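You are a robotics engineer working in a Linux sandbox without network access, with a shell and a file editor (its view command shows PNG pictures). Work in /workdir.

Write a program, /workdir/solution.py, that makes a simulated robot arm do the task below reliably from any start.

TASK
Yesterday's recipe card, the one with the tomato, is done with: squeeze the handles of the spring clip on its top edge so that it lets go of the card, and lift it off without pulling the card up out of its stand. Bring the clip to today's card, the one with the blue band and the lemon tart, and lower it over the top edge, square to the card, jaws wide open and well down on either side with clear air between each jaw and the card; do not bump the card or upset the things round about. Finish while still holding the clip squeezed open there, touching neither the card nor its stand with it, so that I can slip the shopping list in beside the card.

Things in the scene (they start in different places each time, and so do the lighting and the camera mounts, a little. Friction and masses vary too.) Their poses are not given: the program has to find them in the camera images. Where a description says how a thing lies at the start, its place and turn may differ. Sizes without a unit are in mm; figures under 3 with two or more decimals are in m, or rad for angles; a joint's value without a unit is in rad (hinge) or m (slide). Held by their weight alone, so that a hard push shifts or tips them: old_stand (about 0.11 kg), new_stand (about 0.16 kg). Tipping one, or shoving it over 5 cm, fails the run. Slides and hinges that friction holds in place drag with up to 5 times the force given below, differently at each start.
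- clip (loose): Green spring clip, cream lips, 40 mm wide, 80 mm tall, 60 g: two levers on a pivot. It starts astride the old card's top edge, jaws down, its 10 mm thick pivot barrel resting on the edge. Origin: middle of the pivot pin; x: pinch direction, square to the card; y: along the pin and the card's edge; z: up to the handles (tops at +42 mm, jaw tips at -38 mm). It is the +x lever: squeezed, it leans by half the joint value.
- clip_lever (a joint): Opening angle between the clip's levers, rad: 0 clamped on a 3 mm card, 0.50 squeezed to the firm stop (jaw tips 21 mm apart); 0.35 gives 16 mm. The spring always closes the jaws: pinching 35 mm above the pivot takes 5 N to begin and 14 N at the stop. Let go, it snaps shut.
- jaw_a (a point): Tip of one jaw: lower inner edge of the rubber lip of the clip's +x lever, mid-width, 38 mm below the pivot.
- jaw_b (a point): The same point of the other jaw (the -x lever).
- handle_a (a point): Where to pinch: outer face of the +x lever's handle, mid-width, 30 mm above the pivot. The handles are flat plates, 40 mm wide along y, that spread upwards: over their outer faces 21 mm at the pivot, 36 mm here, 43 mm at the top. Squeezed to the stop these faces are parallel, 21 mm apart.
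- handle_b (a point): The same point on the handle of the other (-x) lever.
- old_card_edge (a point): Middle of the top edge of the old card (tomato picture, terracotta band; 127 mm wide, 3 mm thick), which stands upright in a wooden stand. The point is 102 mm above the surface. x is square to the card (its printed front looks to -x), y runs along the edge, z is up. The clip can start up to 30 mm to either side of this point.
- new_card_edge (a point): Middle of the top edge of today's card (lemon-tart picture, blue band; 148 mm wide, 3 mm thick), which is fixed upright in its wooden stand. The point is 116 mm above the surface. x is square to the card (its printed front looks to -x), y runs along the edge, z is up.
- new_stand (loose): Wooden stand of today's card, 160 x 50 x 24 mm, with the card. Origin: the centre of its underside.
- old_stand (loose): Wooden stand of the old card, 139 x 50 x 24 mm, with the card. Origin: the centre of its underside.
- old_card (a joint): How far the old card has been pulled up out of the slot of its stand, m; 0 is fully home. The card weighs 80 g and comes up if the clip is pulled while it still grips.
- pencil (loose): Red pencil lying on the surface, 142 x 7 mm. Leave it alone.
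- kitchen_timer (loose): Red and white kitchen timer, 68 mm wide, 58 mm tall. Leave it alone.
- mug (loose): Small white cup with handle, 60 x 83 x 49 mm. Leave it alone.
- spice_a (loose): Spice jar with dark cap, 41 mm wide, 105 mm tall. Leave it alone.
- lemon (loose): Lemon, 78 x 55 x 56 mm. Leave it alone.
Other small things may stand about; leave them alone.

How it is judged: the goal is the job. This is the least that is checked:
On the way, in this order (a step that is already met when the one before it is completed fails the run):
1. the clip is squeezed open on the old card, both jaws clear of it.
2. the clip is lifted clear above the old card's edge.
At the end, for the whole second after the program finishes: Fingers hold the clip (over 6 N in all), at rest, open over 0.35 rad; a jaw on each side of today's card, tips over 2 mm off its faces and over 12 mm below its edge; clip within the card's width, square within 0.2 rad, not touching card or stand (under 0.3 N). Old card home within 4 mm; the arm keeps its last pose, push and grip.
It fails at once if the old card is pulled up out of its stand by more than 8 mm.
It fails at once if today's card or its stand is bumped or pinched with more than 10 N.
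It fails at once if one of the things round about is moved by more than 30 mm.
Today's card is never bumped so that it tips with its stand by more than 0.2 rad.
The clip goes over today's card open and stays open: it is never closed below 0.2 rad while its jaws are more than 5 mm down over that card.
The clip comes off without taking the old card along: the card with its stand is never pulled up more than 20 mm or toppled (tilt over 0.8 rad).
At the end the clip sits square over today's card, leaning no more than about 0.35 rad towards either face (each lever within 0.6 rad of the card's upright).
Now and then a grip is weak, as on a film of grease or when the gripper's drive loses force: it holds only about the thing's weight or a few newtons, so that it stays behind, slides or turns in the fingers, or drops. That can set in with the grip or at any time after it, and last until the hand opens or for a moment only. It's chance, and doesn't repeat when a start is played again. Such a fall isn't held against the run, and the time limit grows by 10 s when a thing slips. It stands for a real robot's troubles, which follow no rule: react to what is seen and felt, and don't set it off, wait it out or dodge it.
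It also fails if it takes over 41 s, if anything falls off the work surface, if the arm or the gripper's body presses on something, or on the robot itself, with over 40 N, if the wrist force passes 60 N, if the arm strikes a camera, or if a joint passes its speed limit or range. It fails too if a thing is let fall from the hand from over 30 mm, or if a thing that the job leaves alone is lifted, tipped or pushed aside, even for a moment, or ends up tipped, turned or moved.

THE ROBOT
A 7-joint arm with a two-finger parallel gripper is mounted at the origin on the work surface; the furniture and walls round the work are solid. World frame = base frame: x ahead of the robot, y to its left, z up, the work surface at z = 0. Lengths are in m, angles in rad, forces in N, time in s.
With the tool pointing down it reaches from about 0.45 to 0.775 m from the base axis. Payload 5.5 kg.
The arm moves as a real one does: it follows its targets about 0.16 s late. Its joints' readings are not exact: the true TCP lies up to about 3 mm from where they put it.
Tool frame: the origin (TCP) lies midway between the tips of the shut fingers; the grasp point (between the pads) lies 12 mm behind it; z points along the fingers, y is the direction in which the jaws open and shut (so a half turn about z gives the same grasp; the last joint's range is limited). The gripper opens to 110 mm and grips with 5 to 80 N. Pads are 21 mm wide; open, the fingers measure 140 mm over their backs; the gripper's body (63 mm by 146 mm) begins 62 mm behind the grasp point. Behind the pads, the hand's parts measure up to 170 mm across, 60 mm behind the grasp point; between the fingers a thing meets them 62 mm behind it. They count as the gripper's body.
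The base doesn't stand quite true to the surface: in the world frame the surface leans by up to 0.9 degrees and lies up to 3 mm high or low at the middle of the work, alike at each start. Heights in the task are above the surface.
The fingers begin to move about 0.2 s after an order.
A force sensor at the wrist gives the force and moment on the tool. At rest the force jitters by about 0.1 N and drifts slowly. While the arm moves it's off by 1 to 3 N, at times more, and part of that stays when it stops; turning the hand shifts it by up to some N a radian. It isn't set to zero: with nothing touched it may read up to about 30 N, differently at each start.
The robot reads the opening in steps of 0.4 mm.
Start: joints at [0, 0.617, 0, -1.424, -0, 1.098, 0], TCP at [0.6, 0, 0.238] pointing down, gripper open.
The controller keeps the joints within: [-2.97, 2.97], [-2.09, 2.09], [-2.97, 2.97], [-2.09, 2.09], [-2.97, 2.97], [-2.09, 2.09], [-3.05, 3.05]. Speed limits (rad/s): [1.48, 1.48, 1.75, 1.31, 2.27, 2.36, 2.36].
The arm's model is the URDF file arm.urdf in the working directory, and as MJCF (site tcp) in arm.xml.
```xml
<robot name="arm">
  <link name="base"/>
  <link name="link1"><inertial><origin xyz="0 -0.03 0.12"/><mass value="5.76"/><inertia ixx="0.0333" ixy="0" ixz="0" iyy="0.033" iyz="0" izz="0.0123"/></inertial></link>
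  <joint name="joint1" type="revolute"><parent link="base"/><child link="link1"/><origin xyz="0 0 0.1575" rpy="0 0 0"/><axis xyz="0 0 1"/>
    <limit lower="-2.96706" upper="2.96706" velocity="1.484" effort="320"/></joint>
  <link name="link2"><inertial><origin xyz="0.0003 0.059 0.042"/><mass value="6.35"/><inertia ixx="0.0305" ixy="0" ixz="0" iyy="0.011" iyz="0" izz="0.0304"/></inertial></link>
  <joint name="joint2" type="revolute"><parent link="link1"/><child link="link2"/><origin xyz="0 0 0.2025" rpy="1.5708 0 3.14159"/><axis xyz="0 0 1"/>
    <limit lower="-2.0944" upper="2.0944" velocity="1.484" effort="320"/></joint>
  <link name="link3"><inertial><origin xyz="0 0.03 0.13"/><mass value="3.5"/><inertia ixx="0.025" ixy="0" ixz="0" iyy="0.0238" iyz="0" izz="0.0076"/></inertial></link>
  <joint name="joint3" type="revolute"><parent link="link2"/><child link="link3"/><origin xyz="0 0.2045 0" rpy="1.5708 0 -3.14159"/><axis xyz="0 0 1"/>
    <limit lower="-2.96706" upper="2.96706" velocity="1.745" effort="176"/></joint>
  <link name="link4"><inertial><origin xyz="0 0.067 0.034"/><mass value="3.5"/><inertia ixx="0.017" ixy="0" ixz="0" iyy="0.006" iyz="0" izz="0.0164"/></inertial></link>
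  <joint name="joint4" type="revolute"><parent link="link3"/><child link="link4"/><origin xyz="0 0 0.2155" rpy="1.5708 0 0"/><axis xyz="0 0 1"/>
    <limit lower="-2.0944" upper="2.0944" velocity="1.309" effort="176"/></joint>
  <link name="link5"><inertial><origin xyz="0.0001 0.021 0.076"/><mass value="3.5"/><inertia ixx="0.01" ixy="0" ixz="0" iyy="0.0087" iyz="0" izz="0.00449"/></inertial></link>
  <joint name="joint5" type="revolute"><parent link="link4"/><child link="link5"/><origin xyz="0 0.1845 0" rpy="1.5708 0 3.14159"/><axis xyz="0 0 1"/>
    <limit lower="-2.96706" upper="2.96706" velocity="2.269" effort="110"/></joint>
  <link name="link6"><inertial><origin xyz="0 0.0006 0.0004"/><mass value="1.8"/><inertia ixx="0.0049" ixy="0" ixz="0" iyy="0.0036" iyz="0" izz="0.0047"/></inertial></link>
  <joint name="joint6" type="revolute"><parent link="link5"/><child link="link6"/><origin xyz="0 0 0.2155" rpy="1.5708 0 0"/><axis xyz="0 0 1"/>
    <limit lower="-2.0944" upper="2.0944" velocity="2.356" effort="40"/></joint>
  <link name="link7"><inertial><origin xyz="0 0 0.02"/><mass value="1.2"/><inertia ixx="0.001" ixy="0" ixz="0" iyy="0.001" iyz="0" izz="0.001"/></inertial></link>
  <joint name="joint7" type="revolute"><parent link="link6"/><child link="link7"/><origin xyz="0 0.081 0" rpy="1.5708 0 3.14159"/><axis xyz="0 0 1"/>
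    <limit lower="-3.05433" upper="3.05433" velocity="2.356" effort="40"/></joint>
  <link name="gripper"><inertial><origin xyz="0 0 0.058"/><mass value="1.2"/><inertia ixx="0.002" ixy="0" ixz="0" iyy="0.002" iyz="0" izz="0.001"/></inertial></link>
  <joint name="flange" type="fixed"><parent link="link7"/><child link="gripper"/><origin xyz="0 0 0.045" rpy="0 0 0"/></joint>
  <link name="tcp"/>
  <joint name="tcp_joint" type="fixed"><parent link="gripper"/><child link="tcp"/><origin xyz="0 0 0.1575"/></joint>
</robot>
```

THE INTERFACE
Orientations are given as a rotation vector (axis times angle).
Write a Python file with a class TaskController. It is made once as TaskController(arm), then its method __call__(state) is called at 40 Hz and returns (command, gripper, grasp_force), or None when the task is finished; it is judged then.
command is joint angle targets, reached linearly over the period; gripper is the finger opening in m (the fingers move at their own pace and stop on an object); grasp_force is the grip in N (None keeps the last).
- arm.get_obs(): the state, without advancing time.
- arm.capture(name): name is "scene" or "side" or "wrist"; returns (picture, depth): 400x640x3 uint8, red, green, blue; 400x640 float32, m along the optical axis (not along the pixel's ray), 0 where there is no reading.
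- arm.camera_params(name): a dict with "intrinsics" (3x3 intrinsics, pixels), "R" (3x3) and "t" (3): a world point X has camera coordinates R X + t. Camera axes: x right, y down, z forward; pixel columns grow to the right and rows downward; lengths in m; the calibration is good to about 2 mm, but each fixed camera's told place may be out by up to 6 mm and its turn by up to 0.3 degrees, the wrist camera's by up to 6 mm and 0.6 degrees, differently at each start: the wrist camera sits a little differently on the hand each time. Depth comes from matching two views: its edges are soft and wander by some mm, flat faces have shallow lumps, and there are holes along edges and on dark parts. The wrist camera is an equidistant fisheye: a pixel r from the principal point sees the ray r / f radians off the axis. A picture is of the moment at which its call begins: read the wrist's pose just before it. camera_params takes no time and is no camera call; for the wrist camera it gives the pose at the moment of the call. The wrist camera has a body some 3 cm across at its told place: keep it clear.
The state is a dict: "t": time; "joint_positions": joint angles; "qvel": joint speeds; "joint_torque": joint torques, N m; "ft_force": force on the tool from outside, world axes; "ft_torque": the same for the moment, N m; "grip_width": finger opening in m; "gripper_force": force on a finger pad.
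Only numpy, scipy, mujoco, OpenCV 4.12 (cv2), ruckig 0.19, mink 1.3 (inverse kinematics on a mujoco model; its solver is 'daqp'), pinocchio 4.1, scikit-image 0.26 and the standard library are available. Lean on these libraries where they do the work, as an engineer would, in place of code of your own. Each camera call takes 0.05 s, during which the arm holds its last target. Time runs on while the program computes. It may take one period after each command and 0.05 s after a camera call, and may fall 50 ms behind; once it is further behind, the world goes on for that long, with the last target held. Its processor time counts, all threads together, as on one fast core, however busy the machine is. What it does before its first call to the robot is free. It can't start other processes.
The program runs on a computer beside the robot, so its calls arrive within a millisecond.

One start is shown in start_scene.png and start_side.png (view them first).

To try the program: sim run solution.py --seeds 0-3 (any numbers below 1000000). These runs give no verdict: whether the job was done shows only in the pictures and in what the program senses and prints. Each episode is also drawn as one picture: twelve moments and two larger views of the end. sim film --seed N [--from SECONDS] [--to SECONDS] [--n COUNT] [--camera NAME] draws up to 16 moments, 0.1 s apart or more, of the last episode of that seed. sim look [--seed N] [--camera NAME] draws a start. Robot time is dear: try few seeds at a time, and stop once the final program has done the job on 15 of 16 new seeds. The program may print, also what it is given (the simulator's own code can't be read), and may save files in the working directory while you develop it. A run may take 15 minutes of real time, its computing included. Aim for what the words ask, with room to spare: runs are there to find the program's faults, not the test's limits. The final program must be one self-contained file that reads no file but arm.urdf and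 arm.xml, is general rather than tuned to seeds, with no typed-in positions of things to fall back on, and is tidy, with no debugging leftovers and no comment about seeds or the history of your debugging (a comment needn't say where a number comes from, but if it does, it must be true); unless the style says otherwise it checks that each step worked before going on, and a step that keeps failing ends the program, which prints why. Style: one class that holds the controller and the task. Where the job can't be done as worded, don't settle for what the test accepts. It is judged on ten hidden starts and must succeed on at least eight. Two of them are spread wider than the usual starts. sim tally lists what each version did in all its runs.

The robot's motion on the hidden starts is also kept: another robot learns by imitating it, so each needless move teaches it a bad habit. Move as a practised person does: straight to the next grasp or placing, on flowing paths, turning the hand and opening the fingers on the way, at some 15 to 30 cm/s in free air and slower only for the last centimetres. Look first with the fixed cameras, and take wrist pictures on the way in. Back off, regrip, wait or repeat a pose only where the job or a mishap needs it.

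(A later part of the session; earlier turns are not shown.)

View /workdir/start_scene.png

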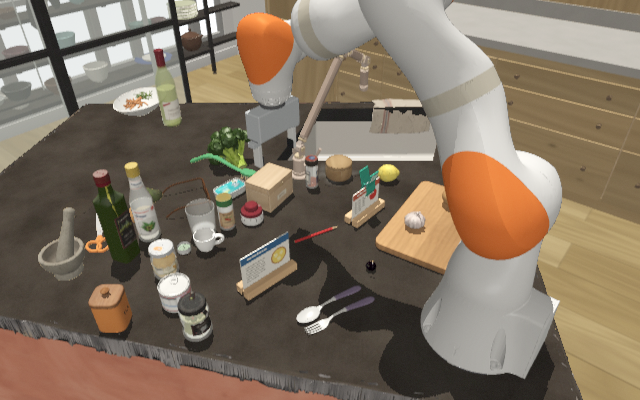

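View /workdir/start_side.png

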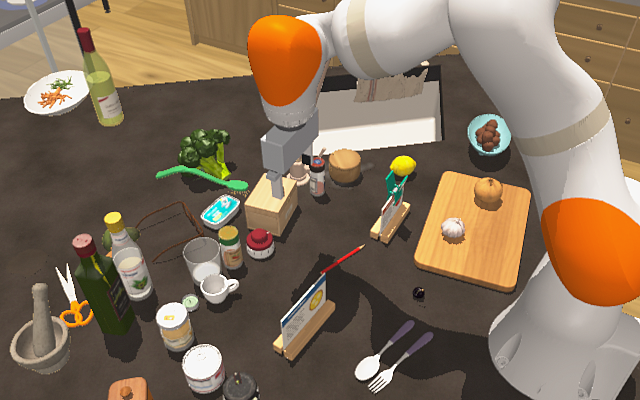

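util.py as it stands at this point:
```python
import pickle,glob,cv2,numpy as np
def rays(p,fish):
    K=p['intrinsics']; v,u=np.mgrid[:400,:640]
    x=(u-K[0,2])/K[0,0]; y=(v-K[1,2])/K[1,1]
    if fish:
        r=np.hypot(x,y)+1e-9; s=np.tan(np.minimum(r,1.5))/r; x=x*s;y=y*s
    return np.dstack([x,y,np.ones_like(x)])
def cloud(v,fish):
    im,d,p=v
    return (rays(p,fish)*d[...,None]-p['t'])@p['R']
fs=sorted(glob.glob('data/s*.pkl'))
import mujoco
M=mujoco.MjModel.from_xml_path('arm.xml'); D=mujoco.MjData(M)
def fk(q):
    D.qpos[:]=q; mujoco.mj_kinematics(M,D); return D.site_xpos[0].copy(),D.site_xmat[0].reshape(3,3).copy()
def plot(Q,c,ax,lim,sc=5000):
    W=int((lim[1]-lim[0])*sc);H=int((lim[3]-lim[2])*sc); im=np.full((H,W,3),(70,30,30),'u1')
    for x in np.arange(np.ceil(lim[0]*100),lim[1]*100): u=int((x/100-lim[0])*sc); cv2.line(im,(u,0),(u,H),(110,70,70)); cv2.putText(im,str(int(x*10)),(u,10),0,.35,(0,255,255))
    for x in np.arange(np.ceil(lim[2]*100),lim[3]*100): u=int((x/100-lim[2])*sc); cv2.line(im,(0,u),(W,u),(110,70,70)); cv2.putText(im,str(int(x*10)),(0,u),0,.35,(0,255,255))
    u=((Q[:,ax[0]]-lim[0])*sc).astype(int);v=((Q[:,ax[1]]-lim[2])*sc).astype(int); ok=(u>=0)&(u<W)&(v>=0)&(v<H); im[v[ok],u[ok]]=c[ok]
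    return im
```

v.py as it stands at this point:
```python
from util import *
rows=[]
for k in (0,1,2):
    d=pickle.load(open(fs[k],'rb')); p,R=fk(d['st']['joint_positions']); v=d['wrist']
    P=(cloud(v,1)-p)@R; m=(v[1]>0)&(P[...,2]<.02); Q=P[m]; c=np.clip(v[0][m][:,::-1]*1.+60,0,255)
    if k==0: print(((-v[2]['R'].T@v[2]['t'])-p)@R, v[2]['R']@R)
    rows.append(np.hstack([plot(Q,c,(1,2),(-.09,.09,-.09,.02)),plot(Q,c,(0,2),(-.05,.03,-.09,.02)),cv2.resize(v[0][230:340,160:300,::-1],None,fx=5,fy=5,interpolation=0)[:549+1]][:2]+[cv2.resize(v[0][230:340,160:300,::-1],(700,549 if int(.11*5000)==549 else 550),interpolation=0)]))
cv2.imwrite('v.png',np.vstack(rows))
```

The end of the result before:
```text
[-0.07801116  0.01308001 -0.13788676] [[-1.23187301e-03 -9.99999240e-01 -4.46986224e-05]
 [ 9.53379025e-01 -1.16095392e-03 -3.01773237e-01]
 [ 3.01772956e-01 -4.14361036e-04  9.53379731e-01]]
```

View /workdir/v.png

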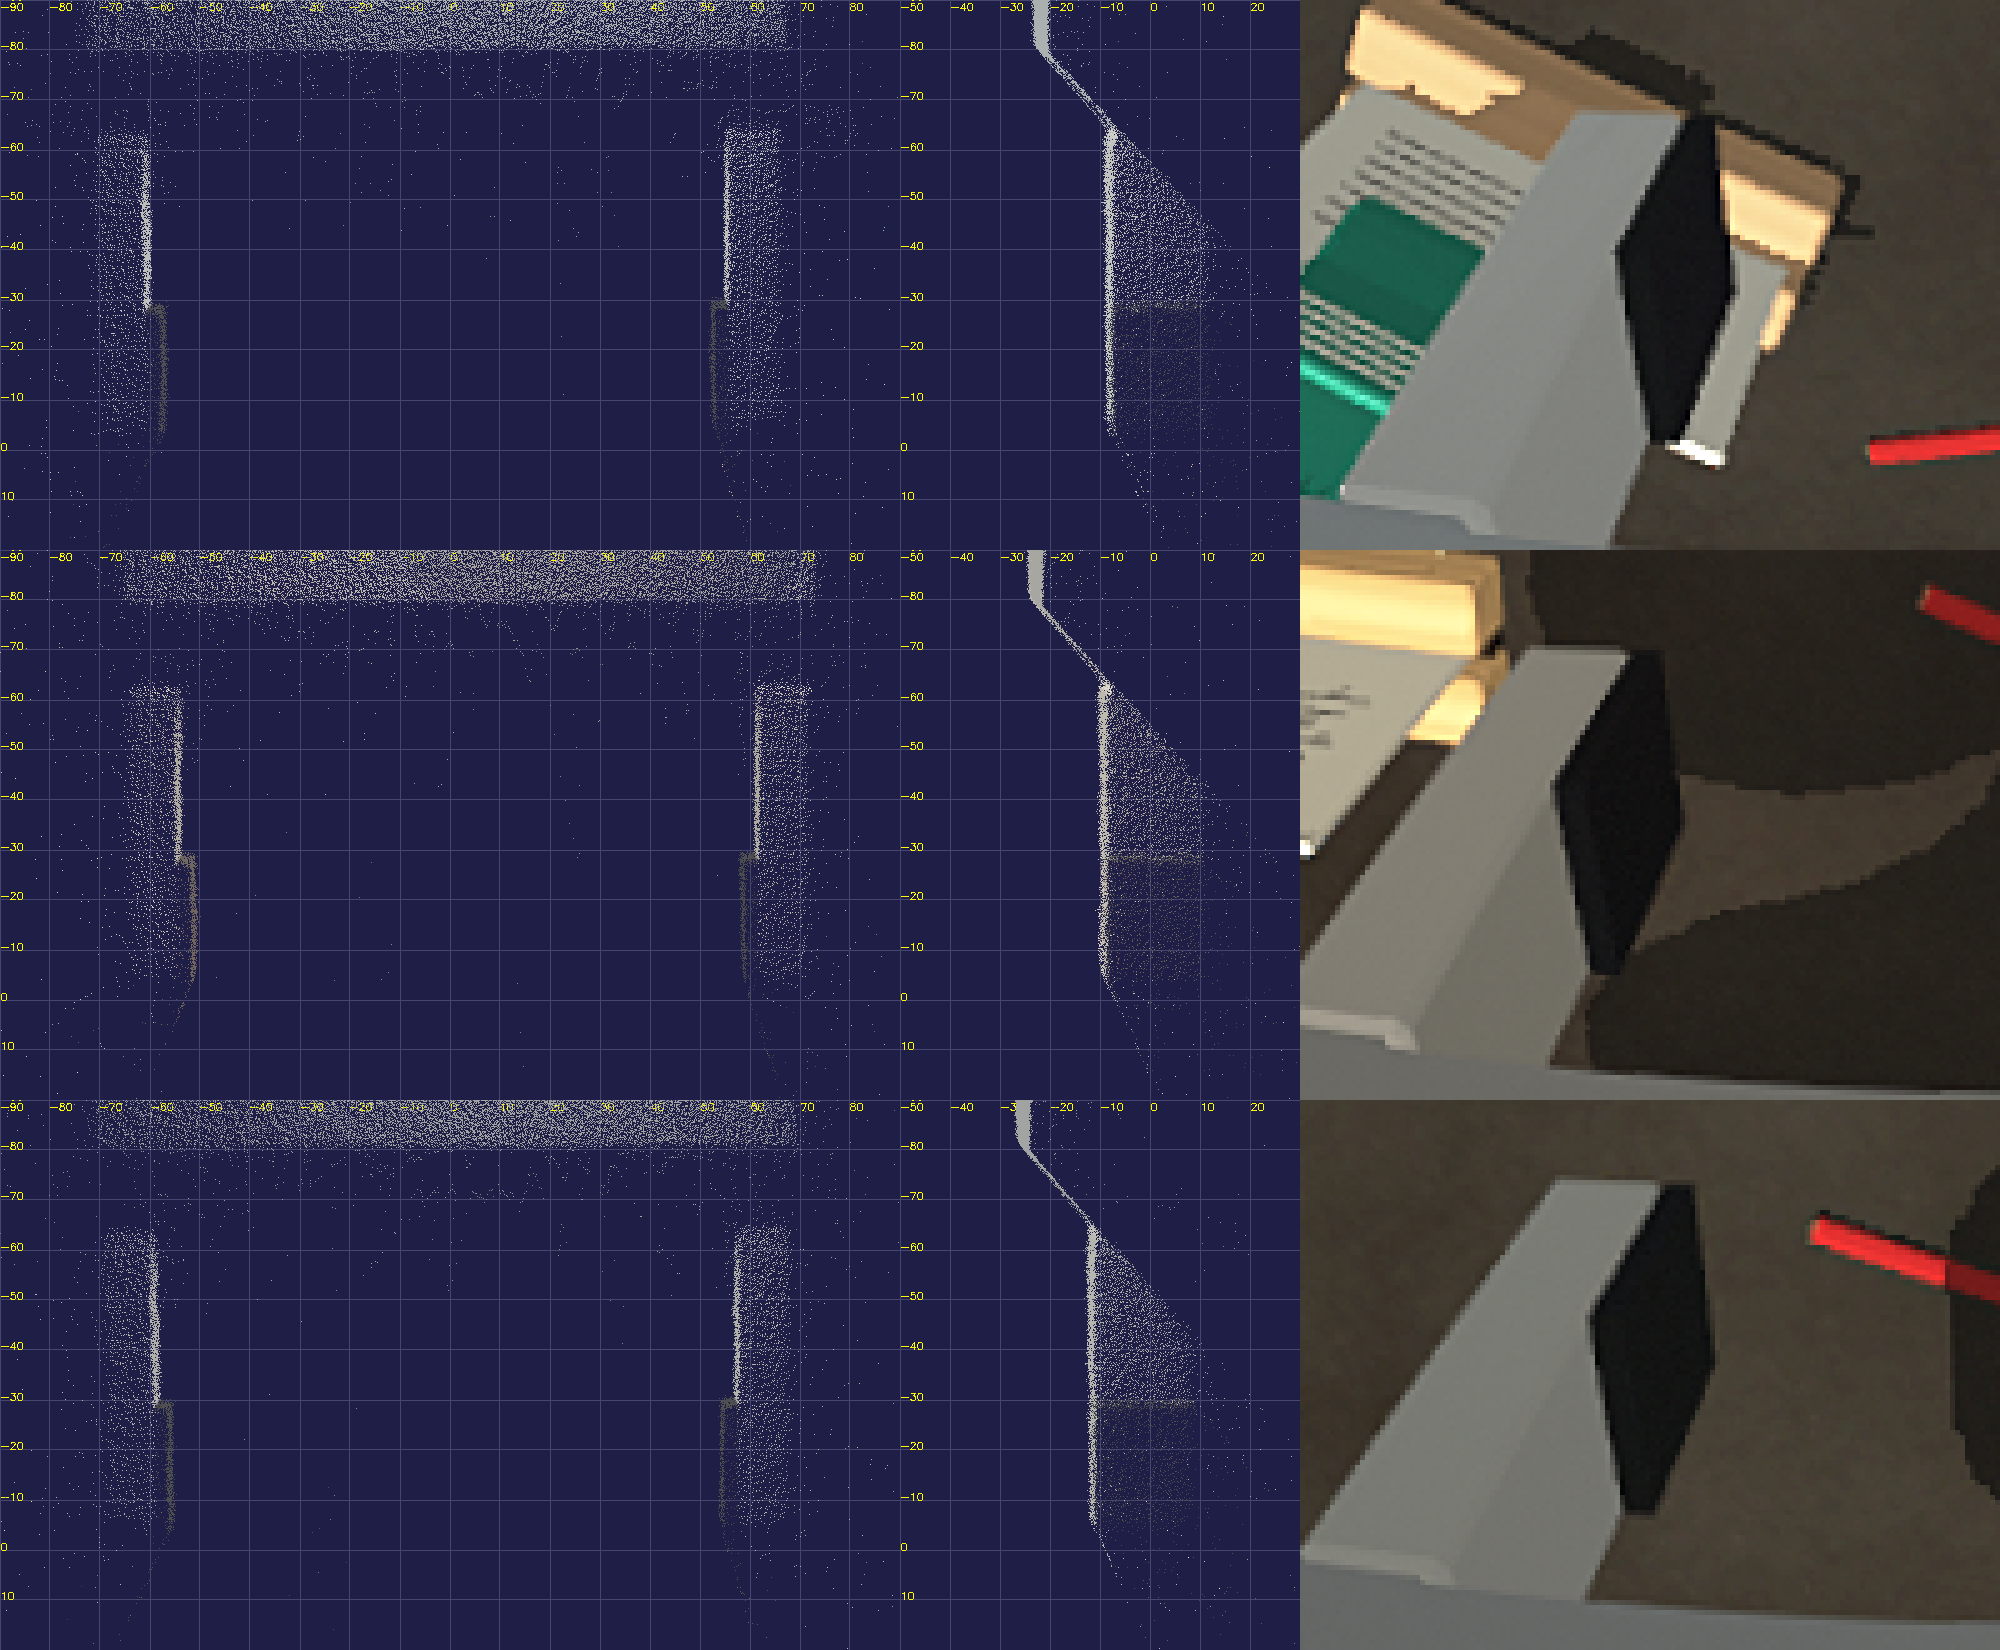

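```bash
cd /workdir; cat >> util.py <<'E'
def calib(v,st):
    p,R=fk(st['joint_positions']); P=(cloud(v,1)-p)@R; V=v[0].max(2)
    m=(v[1]>0)&(P[...,2]>-.058)&(P[...,2]<-.008)&(abs(P[...,0])<.02); Q=P[m]; V=V[m]; out=[]
    def mode(x):
        h,e=np.histogram(x,np.arange(x.min(),x.max()+.001,.0005)); c=e[np.convolve(h,[1,1,1],'same').argmax()]+.00025
        return np.median(x[abs(x-c)<.0012])
    for s in (1,-1):
        k=Q[:,1]*s>0; q=Q[k]; x=mode(q[:,0]); inn=q[:,0]>x+.003
        y=mode(q[inn&(q[:,2]<-.036),1]); pad=inn&(s*(y-q[:,1])>.0017)&(s*(y-q[:,1])<.005)
        out.append((x,y,np.percentile(q[pad,2],3)))
    return np.array(out)
E
cat > v.py <<'E'
from util import *
A=[]
for f in fs:
    d=pickle.load(open(f,'rb')); o=calib(d['wrist'],d['st']); A.append(o.mean(0)); print((o*1000).round(1).ravel(),(o.mean(0)*1000).round(1))
print(np.mean(A,0))
rows=[]
for f in sorted(glob.glob('data/h*.pkl')):
    log,pics,(o,nw,clip)=pickle.load(open(f,'rb'))
    print([(t,(calib(v,st).mean(0)*1000).round(1)) for t,st,v in pics if t!='low'])
    row=[]
    for i,c,yaw in((2,clip,o[2]),(3,clip,o[2]),(6,nw[:2],nw[2])):
        v=pics[i][2]; P=cloud(v,1)-np.r_[c,0]; P=P@np.array([[np.cos(yaw),-np.sin(yaw),0],[np.sin(yaw),np.cos(yaw),0],[0,0,-1]])
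        m=(v[1]>0)&(abs(P[...,0])<.035)&(abs(P[...,1])<.1)&(P[...,2]>-.16); col=np.clip(v[0][...,::-1]*1.+40,0,255)
        row.append(plot(P[m],col[m],(0,2),(-.035,.035,-.165,.005),3500)); m&=P[...,2]<-.08
        row.append(plot(P[m],col[m],(0,1),(-.035,.035,-.085,.085),3500))
    h=min(r.shape[0] for r in row); rows.append(np.hstack([r[:h] for r in row]))
cv2.imwrite('v.png',np.vstack(rows))
E
python v.py
```

View /workdir/v.png

```text
[ -7.9  55.3 -29.6  -8.3 -60.7 -28.9] [ -8.1  -2.7 -29.3]
[ -8.9  61.4 -29.4  -9.4 -54.4 -29. ] [ -9.2   3.5 -29.2]
[-11.5  57.4 -30.1 -11.6 -59.  -29.7] [-11.5  -0.8 -29.9]
[ -7.1  56.9 -41.6  -6.5 -59.  -27.5] [ -6.8  -1.  -34.5]
[-12.   57.4 -23.1 -12.8 -58.6 -33.2] [-12.4  -0.6 -28.1]
[-15.3  56.3 -24.7 -14.8 -60.2 -24.9] [-15.   -1.9 -24.8]
[-11.1  55.5 -32.3 -11.7 -60.4 -31.8] [-11.4  -2.4 -32. ]
[-10.1  59.8 -28.9  -9.6 -56.1 -29.3] [ -9.9   1.9 -29.1]
[-10.8  59.3 -29.2 -11.8 -56.7 -29.1] [-11.3   1.3 -29.1]
[-11.1  55.2 -29.4 -11.3 -60.8 -29.4] [-11.2  -2.8 -29.4]
[ -7.5  61.2 -48.8  -8.  -54.8 -45.9] [ -7.7   3.2 -47.4]
[ -6.3  56.3 -46.6  -6.5 -60.  -26.4] [ -6.4  -1.9 -36.5]
[-0.01007726 -0.00035893 -0.0316191 ]
[('start', array([ -8.1,  -2.7, -29.4])), (0.6, array([ -8.1,  -2.7, -29.3])), (0.85, array([ -8.1,  -2.7, -29.4])), ('hover', array([ -8.1,  -2.7, -29.5])), (0.7, array([ -8.1,  -2.7, -29.5])), ('new', array([ -8.1,  -2.7, -29.4]))]
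[('start', array([ -9.1,   3.5, -29.2])), (0.6, array([ -9.2,   3.6, -29. ])), (0.85, array([ -9.2,   3.6, -29. ])), ('hover', array([ -9.2,   3.6, -29. ])), (0.7, array([ -9.1,   3.6, -28.9])), ('new', array([ -9.2,   3.6, -28.8]))]
[('start', array([ -6.8,  -1. , -27.4])), (0.6, array([ -6.9,  -1. , -27.2])), (0.85, array([ -6.9,  -1.1, -27.3])), ('hover', array([ -6.8,  -1.1, -28.2])), (0.7, array([ -6.9,  -1.1, -27.2])), ('new', array([ -6.8,  -1. , -27.3]))]
```

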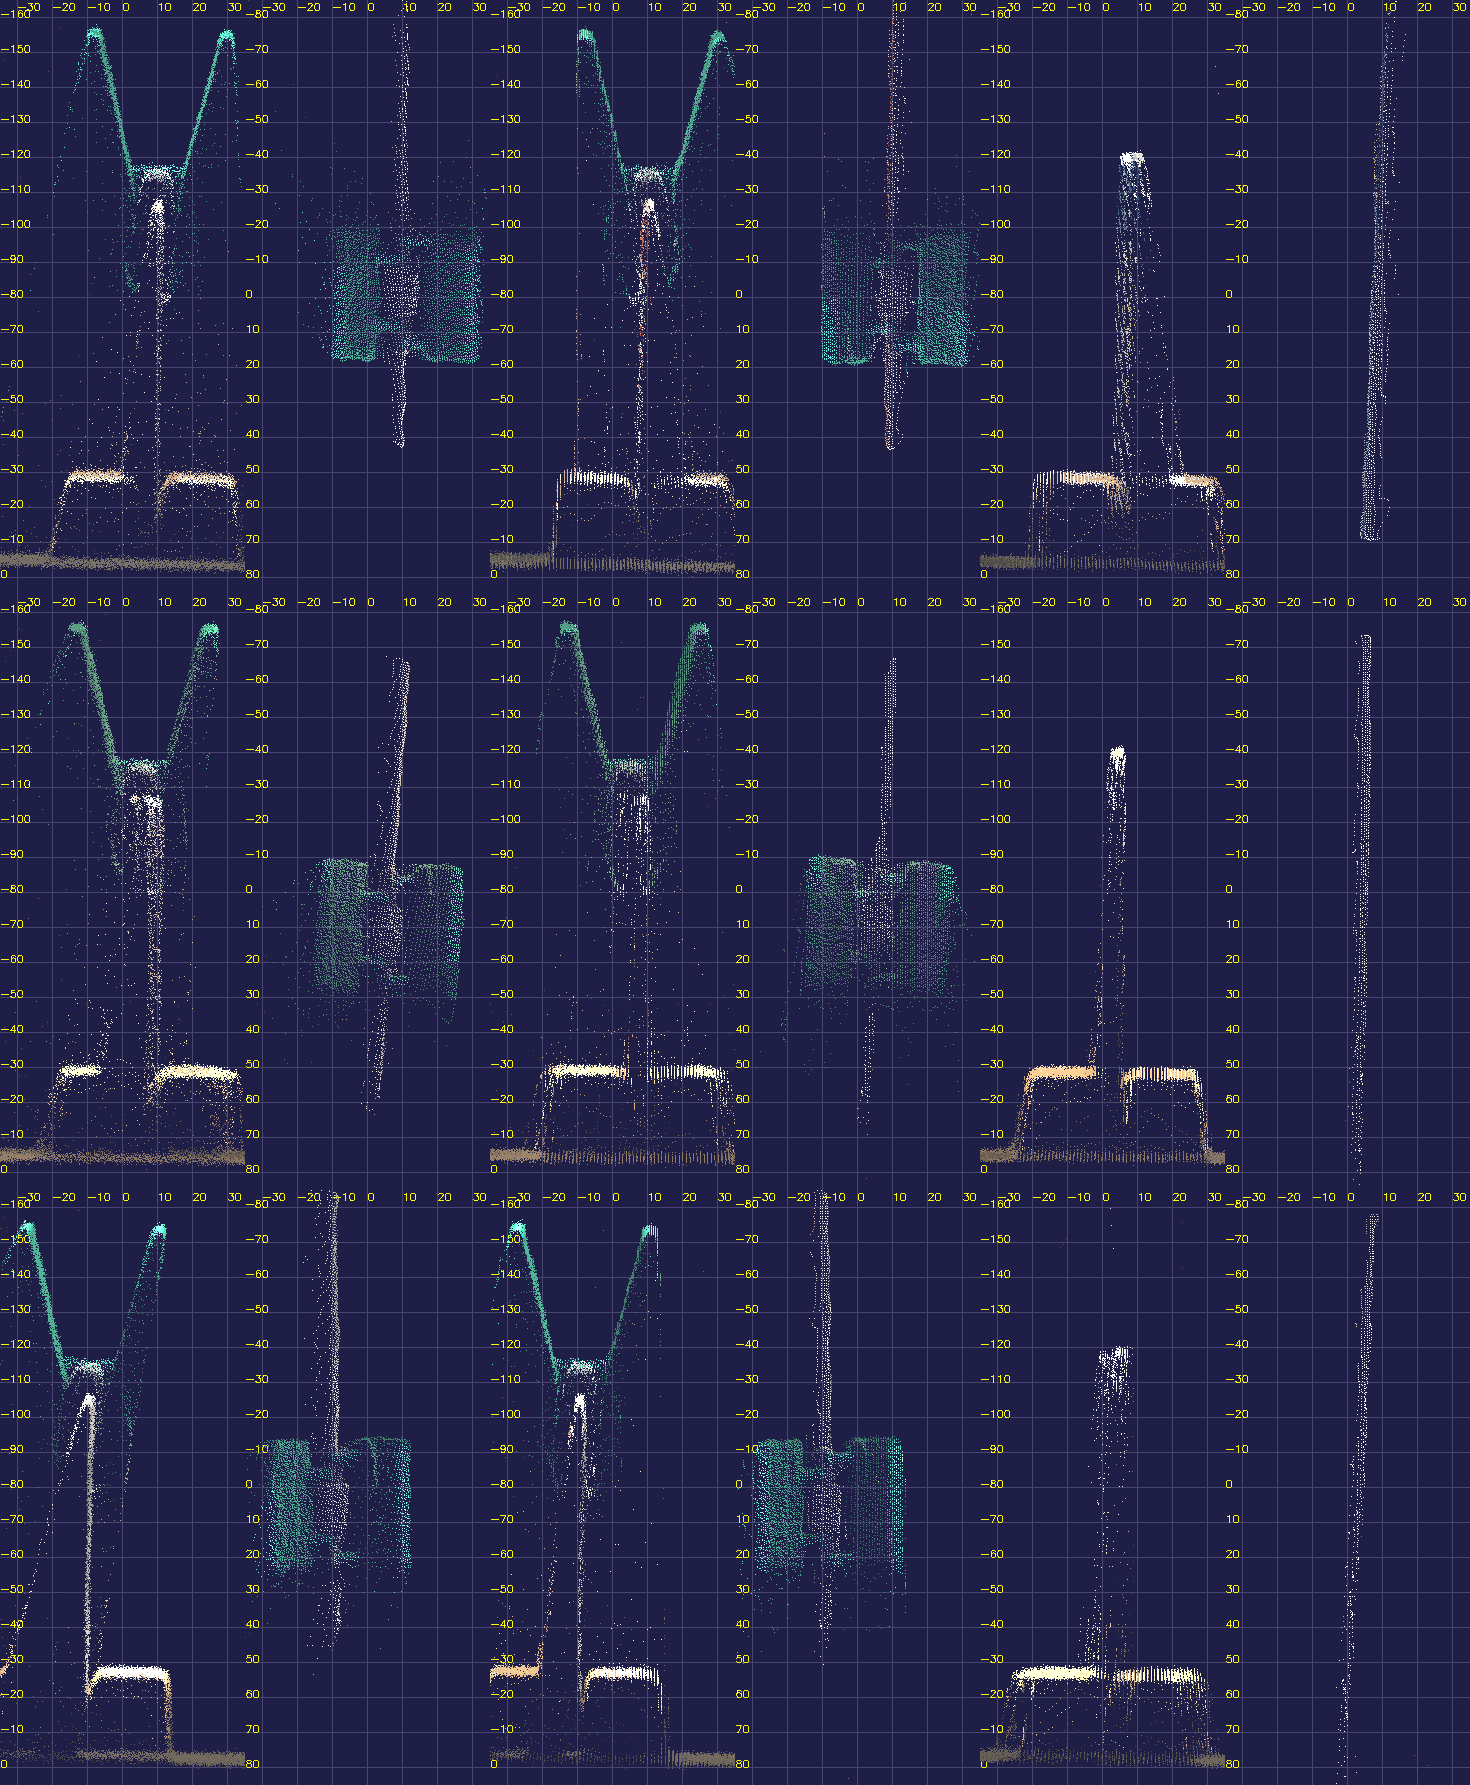

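```bash
cd /workdir; cat > v.py <<'E'
from util import *
log,pics,_=pickle.load(open(sorted(glob.glob('data/h*.pkl'))[0],'rb'))
pp=None
for i,s in enumerate(log[:125]):
    p,R=fk(s['joint_positions']); p2,_=fk(s['joint_positions']+s['qvel']*1e-3)
    if i%2==0 or 38<i<62: print(round(s['t'],3),p.round(4),np.round(np.linalg.norm(p2-p)*1e3,3),s['ft_force'].round(1),round(s['grip_width'],4))
E
python v.py
```

```text
0.0 [0.6    0.     0.2375] 0.002 [  3.8   7.2 -12.1] 0.1104
0.375 [ 0.6    -0.      0.2375] 0.001 [  3.6   7.2 -11.9] 0.1104
0.425 [0.6    0.     0.2375] 0.001 [  3.8   7.1 -11.8] 0.1104
0.475 [5.999e-01 2.000e-04 2.374e-01] 0.008 [  4.3   6.7 -12.1] 0.1104
0.525 [0.5994 0.0006 0.2369] 0.024 [  4.4   6.6 -12.5] 0.1104
0.575 [0.5983 0.0017 0.236 ] 0.049 [  4.    7.  -12.5] 0.1014
0.625 [0.5963 0.0038 0.2346] 0.079 [  4.    6.4 -12.2] 0.0862
0.675 [0.5933 0.0071 0.233 ] 0.109 [  3.1   6.4 -11.5] 0.0789
0.725 [0.5894 0.0117 0.2312] 0.138 [  3.2   4.7 -12.2] 0.0764
0.775 [0.585  0.0176 0.2292] 0.165 [  2.4   6.4 -10.9] 0.0753
0.825 [0.5803 0.0245 0.2272] 0.182 [  2.7   5.9 -11.7] 0.0753
0.875 [0.5753 0.0323 0.2252] 0.195 [  3.5   6.3 -13. ] 0.0749
0.925 [0.5701 0.0406 0.2231] 0.203 [  3.4   6.3 -13.5] 0.0749
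0.975 [0.5649 0.0491 0.221 ] 0.207 [  1.8   6.3 -12.7] 0.0749
1.025 [0.5596 0.0578 0.219 ] 0.208 [  5.8   8.2 -12.1] 0.0749
1.075 [0.5543 0.0666 0.2169] 0.211 [  3.3   8.7 -11.8] 0.0749
1.125 [0.549  0.0755 0.2148] 0.212 [  3.2   8.1 -12.2] 0.0749
1.175 [0.5437 0.0844 0.2127] 0.212 [  3.5   6.1 -11.9] 0.0749
1.275 [0.5333 0.1016 0.2086] 0.176 [  1.    9.5 -12.7] 0.0749
1.325 [0.5293 0.1082 0.2071] 0.15 [  2.1   7.1 -12.5] 0.0749
1.35 [0.5273 0.1114 0.2063] 0.156 [  2.8   7.5 -13.8] 0.0749
1.375 [0.5253 0.1147 0.2055] 0.165 [  3.4   7.9 -13.3] 0.0749
1.4 [0.5231 0.1183 0.2046] 0.176 [  3.5   8.2 -12.7] 0.0749
1.425 [0.5209 0.1221 0.2037] 0.182 [  3.6   5.9 -13.9] 0.0749
1.45 [0.5185 0.126  0.2028] 0.19 [  3.2   5.  -12.1] 0.0749
1.475 [0.5161 0.1301 0.2019] 0.194 [  3.4   7.1 -11.6] 0.0749
1.5 [0.5136 0.1342 0.2009] 0.198 [  3.8   8.2 -12.1] 0.0749
1.525 [0.5111 0.1384 0.1999] 0.2 [  2.3   7.9 -11.6] 0.0749
1.55 [0.5086 0.1426 0.1989] 0.2 [  2.8   8.2 -11.7] 0.0749
1.575 [0.506  0.1466 0.1979] 0.196 [  2.3   7.9 -12.3] 0.0749
1.6 [0.5034 0.1506 0.1968] 0.192 [  3.1   8.9 -11.6] 0.0749
1.625 [0.5008 0.1544 0.1958] 0.185 [  3.1   8.9 -10.7] 0.0749
1.7 [0.4935 0.1641 0.1928] 0.137 [  1.5   8.9 -12.8] 0.0749
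1.725 [0.4916 0.1665 0.192 ] 0.115 [  2.7   9.  -12.8] 0.0749
1.75 [0.4899 0.1686 0.1913] 0.105 [  2.6   8.5 -12.5] 0.0749
1.775 [0.4884 0.1704 0.1906] 0.097 [  2.2   8.6 -12.6] 0.0749
1.8 [0.4869 0.1721 0.1898] 0.09 [  1.9   8.  -12.4] 0.0749
1.825 [0.4856 0.1735 0.189 ] 0.082 [  2.5   7.7 -12.1] 0.0749
1.85 [0.4844 0.1748 0.1883] 0.072 [  2.8   7.5 -12.8] 0.0749
1.875 [0.4833 0.1759 0.1877] 0.06 [  2.4   7.6 -12.5] 0.0749
1.9 [0.4825 0.1769 0.1871] 0.05 [  2.7   7.5 -12.5] 0.0749
1.925 [0.4818 0.1776 0.1866] 0.039 [  3.3   7.8 -12.6] 0.0749
1.95 [0.4813 0.1782 0.1863] 0.032 [  3.3   7.5 -12.7] 0.0749
1.975 [0.4808 0.1786 0.186 ] 0.024 [  2.5   7.  -12.5] 0.0749
2.025 [0.4802 0.1792 0.1856] 0.013 [  2.8   7.4 -12.6] 0.0749
2.075 [0.4799 0.1795 0.1853] 0.006 [  2.8   7.  -12.6] 0.0749
2.125 [0.4797 0.1797 0.1852] 0.004 [  2.5   7.1 -12.5] 0.0749
2.175 [0.4796 0.1798 0.1851] 0.003 [  2.6   7.  -12.5] 0.0749
2.225 [0.4795 0.1799 0.1851] 0.001 [  2.6   7.1 -12.3] 0.0749
2.275 [0.4795 0.1799 0.185 ] 0.002 [  2.8   7.2 -12.4] 0.0749
2.375 [0.4795 0.18   0.185 ] 0.001 [  2.7   6.9 -12.4] 0.0749
2.425 [0.4795 0.18   0.185 ] 0.001 [  2.7   7.1 -12.4] 0.0749
2.475 [0.4795 0.18   0.1849] 0.003 [  2.7   7.  -12.4] 0.0749
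2.525 [0.4795 0.18   0.1847] 0.009 [  2.5   6.8 -12. ] 0.0749
2.575 [0.4795 0.18   0.1839] 0.022 [  2.7   6.8 -11.4] 0.0749
2.625 [0.4795 0.18   0.1824] 0.041 [  3.1   6.6 -11.3] 0.0749
2.675 [0.4796 0.18   0.1798] 0.06 [  3.    7.2 -11.5] 0.0749
2.725 [0.4796 0.18   0.1763] 0.078 [  3.2   7.5 -12.5] 0.0749
2.775 [0.4796 0.18   0.1722] 0.089 [  3.5   7.4 -12.8] 0.0749
2.825 [0.4796 0.18   0.1676] 0.091 [  2.6   7.4 -11.8] 0.0749
2.875 [0.4795 0.18   0.1631] 0.087 [  3.    6.4 -12.6] 0.0749
2.925 [0.4795 0.18   0.1591] 0.074 [  3.8   6.8 -13. ] 0.0749
2.975 [0.4794 0.18   0.1559] 0.054 [  3.    6.8 -12.9] 0.0749
3.025 [0.4794 0.18   0.1536] 0.037 [  2.7   6.4 -12.2] 0.0749
3.075 [0.4794 0.18   0.1521] 0.023 [  3.2   7.4 -12.5] 0.0749
3.125 [0.4794 0.18   0.1512] 0.014 [  3.1   7.1 -12.7] 0.0749
3.175 [0.4794 0.18   0.1507] 0.008 [  2.8   6.8 -12.7] 0.0749
3.225 [0.4794 0.18   0.1504] 0.004 [  3.    6.5 -12.2] 0.0749
3.275 [0.4794 0.18   0.1502] 0.003 [  2.9   6.9 -12.1] 0.0749
3.325 [0.4794 0.18   0.1501] 0.002 [  3.    6.7 -12.1] 0.0749
3.375 [0.4795 0.18   0.1501] 0.002 [  2.8   6.7 -12.2] 0.0749
3.425 [0.4795 0.18   0.15  ] 0.001 [  2.9   6.8 -12.1] 0.0749
3.525 [0.4795 0.18   0.15  ] 0.002 [  2.9   6.8 -12.2] 0.0749
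3.575 [0.4794 0.18   0.15  ] 0.002 [  2.8   6.8 -12.2] 0.0749
3.625 [0.4794 0.18   0.1502] 0.005 [  2.7   6.8 -12.7] 0.0749
```

```bash
cd /workdir; cat > solution.py <<'E'
"""Move a spring clip from the old recipe card to today's card and hold it open there."""
import cv2
import mink
import mujoco
import numpy as np
from ruckig import InputParameter, OutputParameter, Ruckig, Synchronization
from scipy.optimize import least_squares
from scipy.spatial.transform import Rotation

DT = 0.025
OLD_CARD = (0.127, 0.102)
NEW_CARD = (0.148, 0.116)
HANDLE_TOP = 0.0435
JAW_TIP = 0.037
PINCH = 0.018
SQUEEZED = 0.021
OPENING = 0.075
GRIP = 35.0
FINGER_FRONT = -0.0105
PAD_TOP = -0.029
CELL = 0.004
MAP_ORIGIN = np.array([0.16, -0.60])
MAP_SHAPE = (160, 300)


class Failure(Exception):
    pass


class TaskController:
    def __init__(self, arm):
        self.arm = arm
        model = mujoco.MjModel.from_xml_path("arm.xml")
        self.commanded = mink.Configuration(model)
        self.measured = mink.Configuration(model)
        self.tcp_task = mink.FrameTask("tcp", "site", 1.0, 1.0)
        self.elbow_task = mink.PostureTask(model, np.array([0, 0, 0.05, 0, 0, 0, 0.0]))
        self.elbow_task.set_target(np.zeros(7))
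        self.across = (Ruckig(4, DT), InputParameter(4), OutputParameter(4))
        self.upward = (Ruckig(1, DT), InputParameter(1), OutputParameter(1))
        self.templates = self.make_templates()
        self.rays = {}
        self.mount_error = np.zeros(3)
        self.opening = 0.11
        self.force = GRIP
        self.extra_steps = 0
        self.job = self.run()

    def __call__(self, state):
        self.state = state
        try:
            next(self.job)
        except StopIteration:
            return None
        except Failure as why:
            print(f"Stopped: {why}")
            return None
        return self.next_joints(), self.opening, self.force

    # motion
    def tcp(self):
        self.measured.update(self.state["joint_positions"])
        pose = self.measured.get_transform_frame_to_world("tcp", "site").as_matrix()
        return pose[:3, 3], pose[:3, :3]

    @staticmethod
    def hand_rotation(yaw, tilt=0.0):
        return Rotation.from_euler("ZY", [yaw, np.pi + tilt]).as_matrix()

    def reset_plan(self, position, yaw, tilt):
        for (_, plan, _), values in ((self.across, [*position[:2], yaw, tilt]), (self.upward, [position[2]])):
            plan.current_position = plan.target_position = values
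            plan.current_velocity = plan.current_acceleration = [0.0] * len(values)
        self.move_across(position, yaw, tilt)
        self.move_up(position[2])

    def move_across(self, xy, yaw, tilt=0.0, speed=0.27):
        plan = self.across[1]
        way = np.abs(np.array(xy[:2]) - plan.current_position[:2]) + 1e-4
        share = np.maximum(way / np.linalg.norm(way), 0.4)
        plan.target_position = [xy[0], xy[1], yaw, tilt]
        plan.max_velocity = [*(speed * share), 1.4, 0.8]
        plan.max_acceleration = [0.6, 0.6, 3.0, 2.0]
        plan.max_jerk = [4.0, 4.0, 20.0, 15.0]
        plan.synchronization = Synchronization.Phase
        self.across_left = np.inf

    def move_up(self, z, speed=0.15):
        plan = self.upward[1]
        plan.target_position = [z]
        plan.max_velocity, plan.max_acceleration, plan.max_jerk = [speed], [0.6], [5.0]
        self.upward_left = np.inf

    def next_joints(self):
        for _ in range(1 + self.extra_steps):
            left = []
            for planner, plan, out in (self.across, self.upward):
                planner.update(plan, out)
                out.pass_to_input(plan)
                left.append(out.trajectory.duration - out.time)
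        self.across_left, self.upward_left = left
        self.extra_steps = 0
        x, y, yaw, tilt = self.across[1].current_position
        position = np.array([x, y, self.upward[1].current_position[0]])
        rotation = mink.SO3.from_matrix(self.hand_rotation(yaw, tilt))
        self.tcp_task.set_target(mink.SE3.from_rotation_and_translation(rotation, position))
        for _ in range(2):
            velocity = mink.solve_ik(self.commanded, [self.tcp_task, self.elbow_task], DT, "daqp", 1e-8)
            self.commanded.integrate_inplace(velocity, DT)
        return self.commanded.q

    def until(self, condition, timeout=6.0):
        end = self.state["t"] + timeout
        while not condition():
            if self.state["t"] > end:
                return False
            yield
        return True

    def arrived(self, tolerance=0.001):
        goal = [*self.across[1].target_position[:2], self.upward[1].target_position[0]]
        return max(self.across_left, self.upward_left) <= 0 and np.linalg.norm(self.tcp()[0] - goal) < tolerance

    # vision
    def look(self, name):
        self.state = self.arm.get_obs()
        camera = self.arm.camera_params(name)
        picture, depth = self.arm.capture(name)
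        if name not in self.rays:
            k = camera["intrinsics"]
            rows, columns = np.indices(depth.shape)
            x, y = (columns - k[0, 2]) / k[0, 0], (rows - k[1, 2]) / k[1, 1]
            if name == "wrist":
                angle = np.hypot(x, y) + 1e-9
                x, y = x * np.tan(angle) / angle, y * np.tan(angle) / angle
            self.rays[name] = np.dstack([x, y, np.ones_like(x)]).astype(np.float32).reshape(-1, 3)
        origin = -camera["R"].T @ camera["t"]
        if name == "wrist":
            origin -= self.tcp()[1] @ self.mount_error
        points = (self.rays[name] * depth.reshape(-1, 1)) @ camera["R"].astype(np.float32) + origin.astype(np.float32)
        valid = depth.ravel() > 0
        return points[valid], cv2.cvtColor(picture, cv2.COLOR_RGB2HSV).reshape(-1, 3)[valid]

    def look_on_the_way(self):
        self.extra_steps = 1
        yield
        self.extra_steps = 1
        return self.look("wrist")

    @staticmethod
    def is_green(hsv):
        return (hsv[:, 0] > 62) & (hsv[:, 0] < 93) & (hsv[:, 1] > 50) & (hsv[:, 2] > 25)

    @staticmethod
    def peak(values, width=0.0012):
        ordered = np.sort(values)
        counts = np.searchsorted(ordered, ordered + 2 * width) - np.arange(len(ordered))
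        first = counts.argmax()
        return np.median(ordered[first:first + counts[first]])

    def calibrate_wrist(self):
        points, hsv = self.look("wrist")
        position, rotation = self.tcp()
        local = (points - position) @ rotation
        errors = []
        for side in (1, -1):
            near = ((np.abs(local[:, 0]) < 0.02) & (np.abs(local[:, 2] + 0.033) < 0.024)
                    & (np.abs(side * local[:, 1] - self.state["grip_width"] / 2) < 0.025))
            finger, brightness = local[near], hsv[near, 2]
            front = self.peak(finger[:, 0])
            inward = finger[:, 0] > front + 0.003
            upper = inward & (finger[:, 2] < -0.037)
            inner = self.peak(finger[upper, 1])
            pad = inward & (brightness < 0.6 * np.median(brightness[upper])) & (np.abs(finger[:, 1] - inner) < 0.005)
            errors.append([front - FINGER_FRONT, inner, np.percentile(finger[pad, 2], 3) - PAD_TOP])
        self.mount_error = np.clip(np.mean(errors, axis=0), -0.008, 0.008)

    @staticmethod
    def fit_surface(points):
        points = points[::9]
        reach = np.hypot(points[:, 0], points[:, 1])
        points = points[(points[:, 0] > 0.25) & (reach < 0.8) & (np.abs(points[:, 2]) < 0.025)]
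        design = np.c_[points[:, :2], np.ones(len(points))]
        keep = np.ones(len(points), bool)
        for limit in (0.01, 0.005, 0.003, 0.003):
            plane = np.linalg.lstsq(design[keep], points[keep, 2], rcond=None)[0]
            keep = np.abs(design @ plane - points[:, 2]) < limit
        return plane

    def surface_at(self, xy):
        return xy[:2] @ self.surface[:2] + self.surface[2]

    @staticmethod
    def make_templates():
        a, b = np.mgrid[-25:26, -25:26] * CELL
        templates = []
        for yaw in np.radians(np.arange(-90, 90, 6)):
            x, y = np.abs(a * np.cos(yaw) + b * np.sin(yaw)), np.abs(b * np.cos(yaw) - a * np.sin(yaw))
            stand = (x < 0.025) & (y < 0.075)
            round_stand = (x < 0.045) & (y < 0.095) & ~stand
            card = (x < 0.005) & (y < 0.07)
            round_card = (x < 0.04) & (y < 0.095) & ~((x < 0.012) & (y < 0.078))
            templates.append((yaw, np.float32(stand / stand.sum() - round_stand / round_stand.sum()),
                              np.float32(card / card.sum() - round_card / round_card.sum())))
        return templates

    @staticmethod
    def top_view(points):
        cells = np.rint((points[:, :2] - MAP_ORIGIN) / CELL).astype(int)
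        cells = cells[((cells >= 0) & (cells < MAP_SHAPE)).all(axis=1)]
        view = np.zeros(MAP_SHAPE, np.float32)
        view[cells[:, 0], cells[:, 1]] = 1
        return view

    def survey(self):
        clouds, colours, planes = [], [], []
        for name in ("scene", "side"):
            points, hsv = self.look(name)
            planes.append(self.fit_surface(points))
            points[:, 2] -= points[:, :2] @ planes[-1][:2] + planes[-1][2]
            keep = (points[:, 2] > 0.012) & (points[:, 2] < 0.165)
            clouds.append(points[keep])
            colours.append(hsv[keep])
        self.surface = np.mean(planes, axis=0)
        points, hsv = np.vstack(clouds), np.vstack(colours)
        height, green = points[:, 2], self.is_green(hsv)
        wood = (hsv[:, 0] > 8) & (hsv[:, 0] < 28) & (hsv[:, 1] > 40) & (hsv[:, 2] > 60)
        stands = self.top_view(points[wood & (height < 0.032)])
        cards = self.top_view(points[~green & (height > 0.045) & (height < 0.125)])
        clips = cv2.blur(self.top_view(points[green & (height > 0.09)]), (11, 11))
        scores = []
        for _, stand, card in self.templates:
            stand, card = cv2.filter2D(stands, -1, stand), cv2.filter2D(cards, -1, card)
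            scores.append(stand + 0.5 * card + np.minimum(stand, card))
        scores = np.array(scores)
        places = np.moveaxis(np.indices(MAP_SHAPE), 0, -1) * CELL + MAP_ORIGIN
        clip = places[np.unravel_index(clips.argmax(), MAP_SHAPE)]
        from_clip = np.linalg.norm(places - clip, axis=-1)
        found = []
        for allowed, (_, top) in ((from_clip < 0.055, OLD_CARD), (from_clip > 0.1, NEW_CARD)):
            turn, row, column = np.unravel_index((scores * allowed).argmax(), scores.shape)
            xy = places[row, column]
            found.append(np.array([*xy, self.surface_at(xy) + top, self.templates[turn][0]]))
        self.old, self.new = found
        along = self.axes(self.old[3])[:, 1]
        return self.old[:3] + along * ((clip - self.old[:2]) @ along[:2])

    @staticmethod
    def axes(yaw):
        return Rotation.from_euler("z", yaw).as_matrix()

    def fit_edge(self, points, hsv, edge, size, hidden):
        points = points[(np.abs(points[:, 2] - edge[2]) < 0.016) & ~self.is_green(hsv)]
        points = points[np.linalg.norm(points[:, :2] - hidden[:2], axis=1) > 0.03]
        axes = self.axes(edge[3])
        local = (points - edge[:3]) @ axes
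        local = local[(np.abs(local[:, 0]) < 0.028) & (np.abs(local[:, 1]) < size[0] / 2 + 0.025)]
        if len(local) < 60:
            return None
        top = np.percentile(local[:, 2], 92)
        ridge = local[np.abs(local[:, 2] - top) < 0.004]
        dx, dy, x, y = cv2.fitLine(np.float32(ridge[:, :2]) * 1000, cv2.DIST_HUBER, 1.0, 0.01, 0.01).ravel()
        direction, centre = np.array([dx, dy]) * np.sign(dy), np.array([x, y]) / 1000
        along = (ridge[:, :2] - centre) @ direction
        off = (ridge[:, :2] - centre) @ [direction[1], -direction[0]]
        on_line = np.abs(off) < 0.003
        ends = np.percentile(along[on_line], [0.5, 99.5])
        if on_line.mean() < 0.7 or np.ptp(ends) < 0.03:
            return None
        if np.ptp(ends) > size[0] - 0.012:
            middle = ends.mean()
        elif self.turn > 0:
            middle = ends[1] - size[0] / 2
        else:
            middle = ends[0] + size[0] / 2
        centre = edge[:3] + axes @ [*(centre + middle * direction), top]
        return np.array([*centre, edge[3] - np.arctan2(*direction)])

    def fit_clip(self, points, hsv, guess, yaw):
        axes = self.axes(yaw)
        local = (points[self.is_green(hsv)] - guess) @ axes
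        local = local[(np.abs(local[:, :2]) < 0.05).all(axis=1) & (local[:, 2] > 0.02) & (local[:, 2] < 0.08)]
        if len(local) < 200:
            return None
        top = np.percentile(local[:, 2], 97)
        tops = local[local[:, 2] > top - 0.005]
        split = np.percentile(tops[:, 0], [3, 97]).mean()
        x = (np.median(tops[tops[:, 0] < split, 0]) + np.median(tops[tops[:, 0] > split, 0])) / 2
        y = np.percentile(tops[:, 1], [2, 98]).mean()
        return guess + axes @ [x, y, top - HANDLE_TOP]

    # task
    def run(self):
        self.commanded.update(self.state["joint_positions"])
        self.reset_plan(self.tcp()[0], 0.0, 0.0)
        self.calibrate_wrist()
        clip = self.survey()
        self.turn = -np.pi / 2 if self.old[3] > 0 else np.pi / 2
        self.opening = OPENING
        self.move_across(clip, self.old[3] + self.turn)
        yield
        hover = clip[2] + 0.065
        self.move_up(hover, max(0.02, (self.tcp()[0][2] - hover) / self.across_left))
        for left in (0.35, 0.05):
            yield from self.until(lambda: self.across_left < left)
            points, hsv = yield from self.look_on_the_way()
            clip = self.fit_clip(points, hsv, clip, self.old[3])
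            self.old = self.fit_edge(points, hsv, self.old, OLD_CARD, clip)
            print(self.state["t"], clip, self.old)
            self.move_across(clip, self.old[3] + self.turn)
        self.move_up(clip[2] + PINCH, 0.1)
        yield from self.until(lambda: self.upward_left < 0.05)
        self.opening = 0.0
        yield from self.until(lambda: self.state["grip_width"] < 0.023, 2.0)
        yield from self.until(lambda: False, 0.15)
        self.look("wrist")
        carry = self.new[2] + 0.03 + JAW_TIP + PINCH
        self.move_up(carry, 0.05)
        yield from self.until(lambda: self.tcp()[0][2] > self.old[2] + JAW_TIP + PINCH)
        self.move_up(carry, 0.15)
        yield from self.until(lambda: self.tcp()[0][2] > self.old[2] + JAW_TIP + PINCH + 0.006)
        self.move_across(self.new, self.new[3] + self.turn)
        for left in (0.35, 0.0):
            yield from self.until(lambda: self.across_left < left)
            points, hsv = yield from self.look_on_the_way()
            self.new = self.fit_edge(points, hsv, self.new, NEW_CARD, self.tcp()[0])
            print(self.state["t"], self.new)
            self.move_across(self.new, self.new[3] + self.turn)
        yield from self.until(lambda: self.across_left < 0.1)
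        self.move_up(self.new[2] - 0.024 + JAW_TIP + PINCH, 0.08)
        yield from self.until(self.arrived)
        self.look("wrist")
E
cat > wrap.py <<'E'


import pickle as _pk, time as _tm, os as _os, traceback as _tb
_Base = TaskController
class _Arm:
    def __init__(s, arm): s.a=arm; s.pics=[]
    def get_obs(s): return s.a.get_obs()
    def camera_params(s,n): return s.a.camera_params(n)
    def capture(s,n):
        st=s.a.get_obs(); p=s.a.camera_params(n); r=s.a.capture(n); s.pics.append((n,st,tuple(r)+(p,))); return r
class TaskController(_Base):
    def __init__(s, arm):
        s._log=[]; super().__init__(_Arm(arm))
    def __call__(s, st):
        try: r=super().__call__(st)
        except Exception: print(_tb.format_exc()); r=None
        s._log.append((st,r))
        if r is None:
            for n in ('wrist','scene','side'): s.arm.capture(n)
            name=f"r{int(abs(s._log[0][0]['ft_force']).sum()*1e5)}"
            w=np.array([(x['t'],x['grip_width'],x['gripper_force']) for x,_ in s._log]); i=np.argmax(w[:,1]<.024)
            print('LOG',name,'end',round(st['t'],2),'held from',w[i,0].round(2),'width',w[i+6:,1].min().round(4) if i and len(w)>i+6 else None,w[i:,1].max().round(4),'pad',w[i+6:,2].min().round(1) if i and len(w)>i+6 else None,'mount',s.mount_error.round(4))
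            _pk.dump((s._log,s.arm.pics,{k:getattr(s,k,None) for k in('old','new','mount_error','turn','surface')}),open(f'data/{name}.pkl','wb'))
        return r
E
cat solution.py wrap.py > dev.py; sim run dev.py --seeds 0-3
```

```text
seed 0: ran (9.6 s, 0.15 s of it while the program computed)
  peaks (forces smoothed over 0.04 s; joint_speed as a share of its limit): {'wrist_N': 32.39, 'joint_speed': 0.43}
  printed:
    1.425 [0.48869431 0.17834027 0.11219861] [ 0.47892846  0.15956391  0.10661643 -0.42354721]
    1.9 [0.48850685 0.17887474 0.1121221 ] [ 0.47893427  0.16102025  0.10668635 -0.42299889]
    5.7 [ 0.56784099 -0.22536601  0.12009417  0.2162183 ]
    6.6 [ 0.56204079 -0.20159246  0.12030132  0.21291208]
    LOG r2308954 end 8.1 held from 2.9 width 0.0199 0.0199 pad 35.0 mount [ 0.0024 -0.0027 -0.0004]
seed 1: ran (7.81 s, 0.16 s of it while the program computed)
  peaks (forces smoothed over 0.04 s; joint_speed as a share of its limit): {'wrist_N': 34.99, 'joint_speed': 0.43}
  printed:
    1.5083 [ 0.48591609 -0.16015738  0.11265019] [ 0.4907642  -0.17320684  0.10701547  0.40937694]
    2.1833 [ 0.48534623 -0.16074674  0.11281876] [ 0.49013435 -0.17373835  0.1073491   0.42289666]
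    6.3083 None
    Traceback (most recent call last):
      File "/workdir/dev.py", line 347, in __call__
        try: r=super().__call__(st)
               ~~~~~~~~~~~~~~~~^^^^
      File "/workdir/dev.py", line 52, in __call__
        next(self.job)
        ~~~~^^^^^^^^^^
      File "/workdir/dev.py", line 328, in run
        self.move_across(self.new, self.new[3] + self.turn)
                                   ~~~~~~~~^^^
    TypeError: 'NoneType' object is not subscriptable
    
    LOG r1110586 end 6.31 held from 3.18 width 0.0199 0.0199 pad 35.0 mount [0.0014 0.0035 0.    ]
seed 2: ran (9.4 s, 0.15 s of it while the program computed)
  peaks (forces smoothed over 0.04 s; joint_speed as a share of its limit): {'wrist_N': 38.43, 'joint_speed': 0.4}
  printed:
    1.425 [ 0.46643927 -0.17383555  0.11340164] [ 0.4757935  -0.19737929  0.10734007  0.43601579]
    1.9 [ 0.46582344 -0.17400401  0.1132115 ] [ 0.47529946 -0.19741165  0.10755583  0.43253254]
    5.95 [ 0.47498726  0.22562856  0.12101733 -0.21875651]
    6.625 [ 0.47392697  0.22899403  0.1213537  -0.18893468]
    LOG r1325785 end 7.9 held from 2.88 width 0.0199 0.0199 pad 35.0 mount [ 0.0037 -0.001   0.002 ]
seed 3: ran (9.87 s, 0.15 s of it while the program computed)
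  peaks (forces smoothed over 0.04 s; joint_speed as a share of its limit): {'wrist_N': 38.33, 'joint_speed': 0.73}
  printed:
    1.65 [0.58449882 0.21080688 0.11091035] [0.58339253 0.21407951 0.1051765  0.2082252 ]
    2.35 [0.58474979 0.2105567  0.11101051] [0.58324544 0.21575451 0.10542895 0.2090868 ]
    6.6 [ 0.44355794 -0.22919685  0.12155662  0.17088396]
    7.15 [ 0.44297902 -0.22925278  0.12185188  0.17716779]
    LOG r387526 end 8.38 held from 3.4 width 0.0199 0.0203 pad 34.9 mount [-0.001  -0.0008 -0.0007]
seed 0 drawn, picture: /workdir/pics/film_19_0.png
seed 1 drawn, picture: /workdir/pics/film_19_1.png
seed 2 drawn, picture: /workdir/pics/film_19_2.png
seed 3 drawn, picture: /workdir/pics/film_19_3.png
4 run
```

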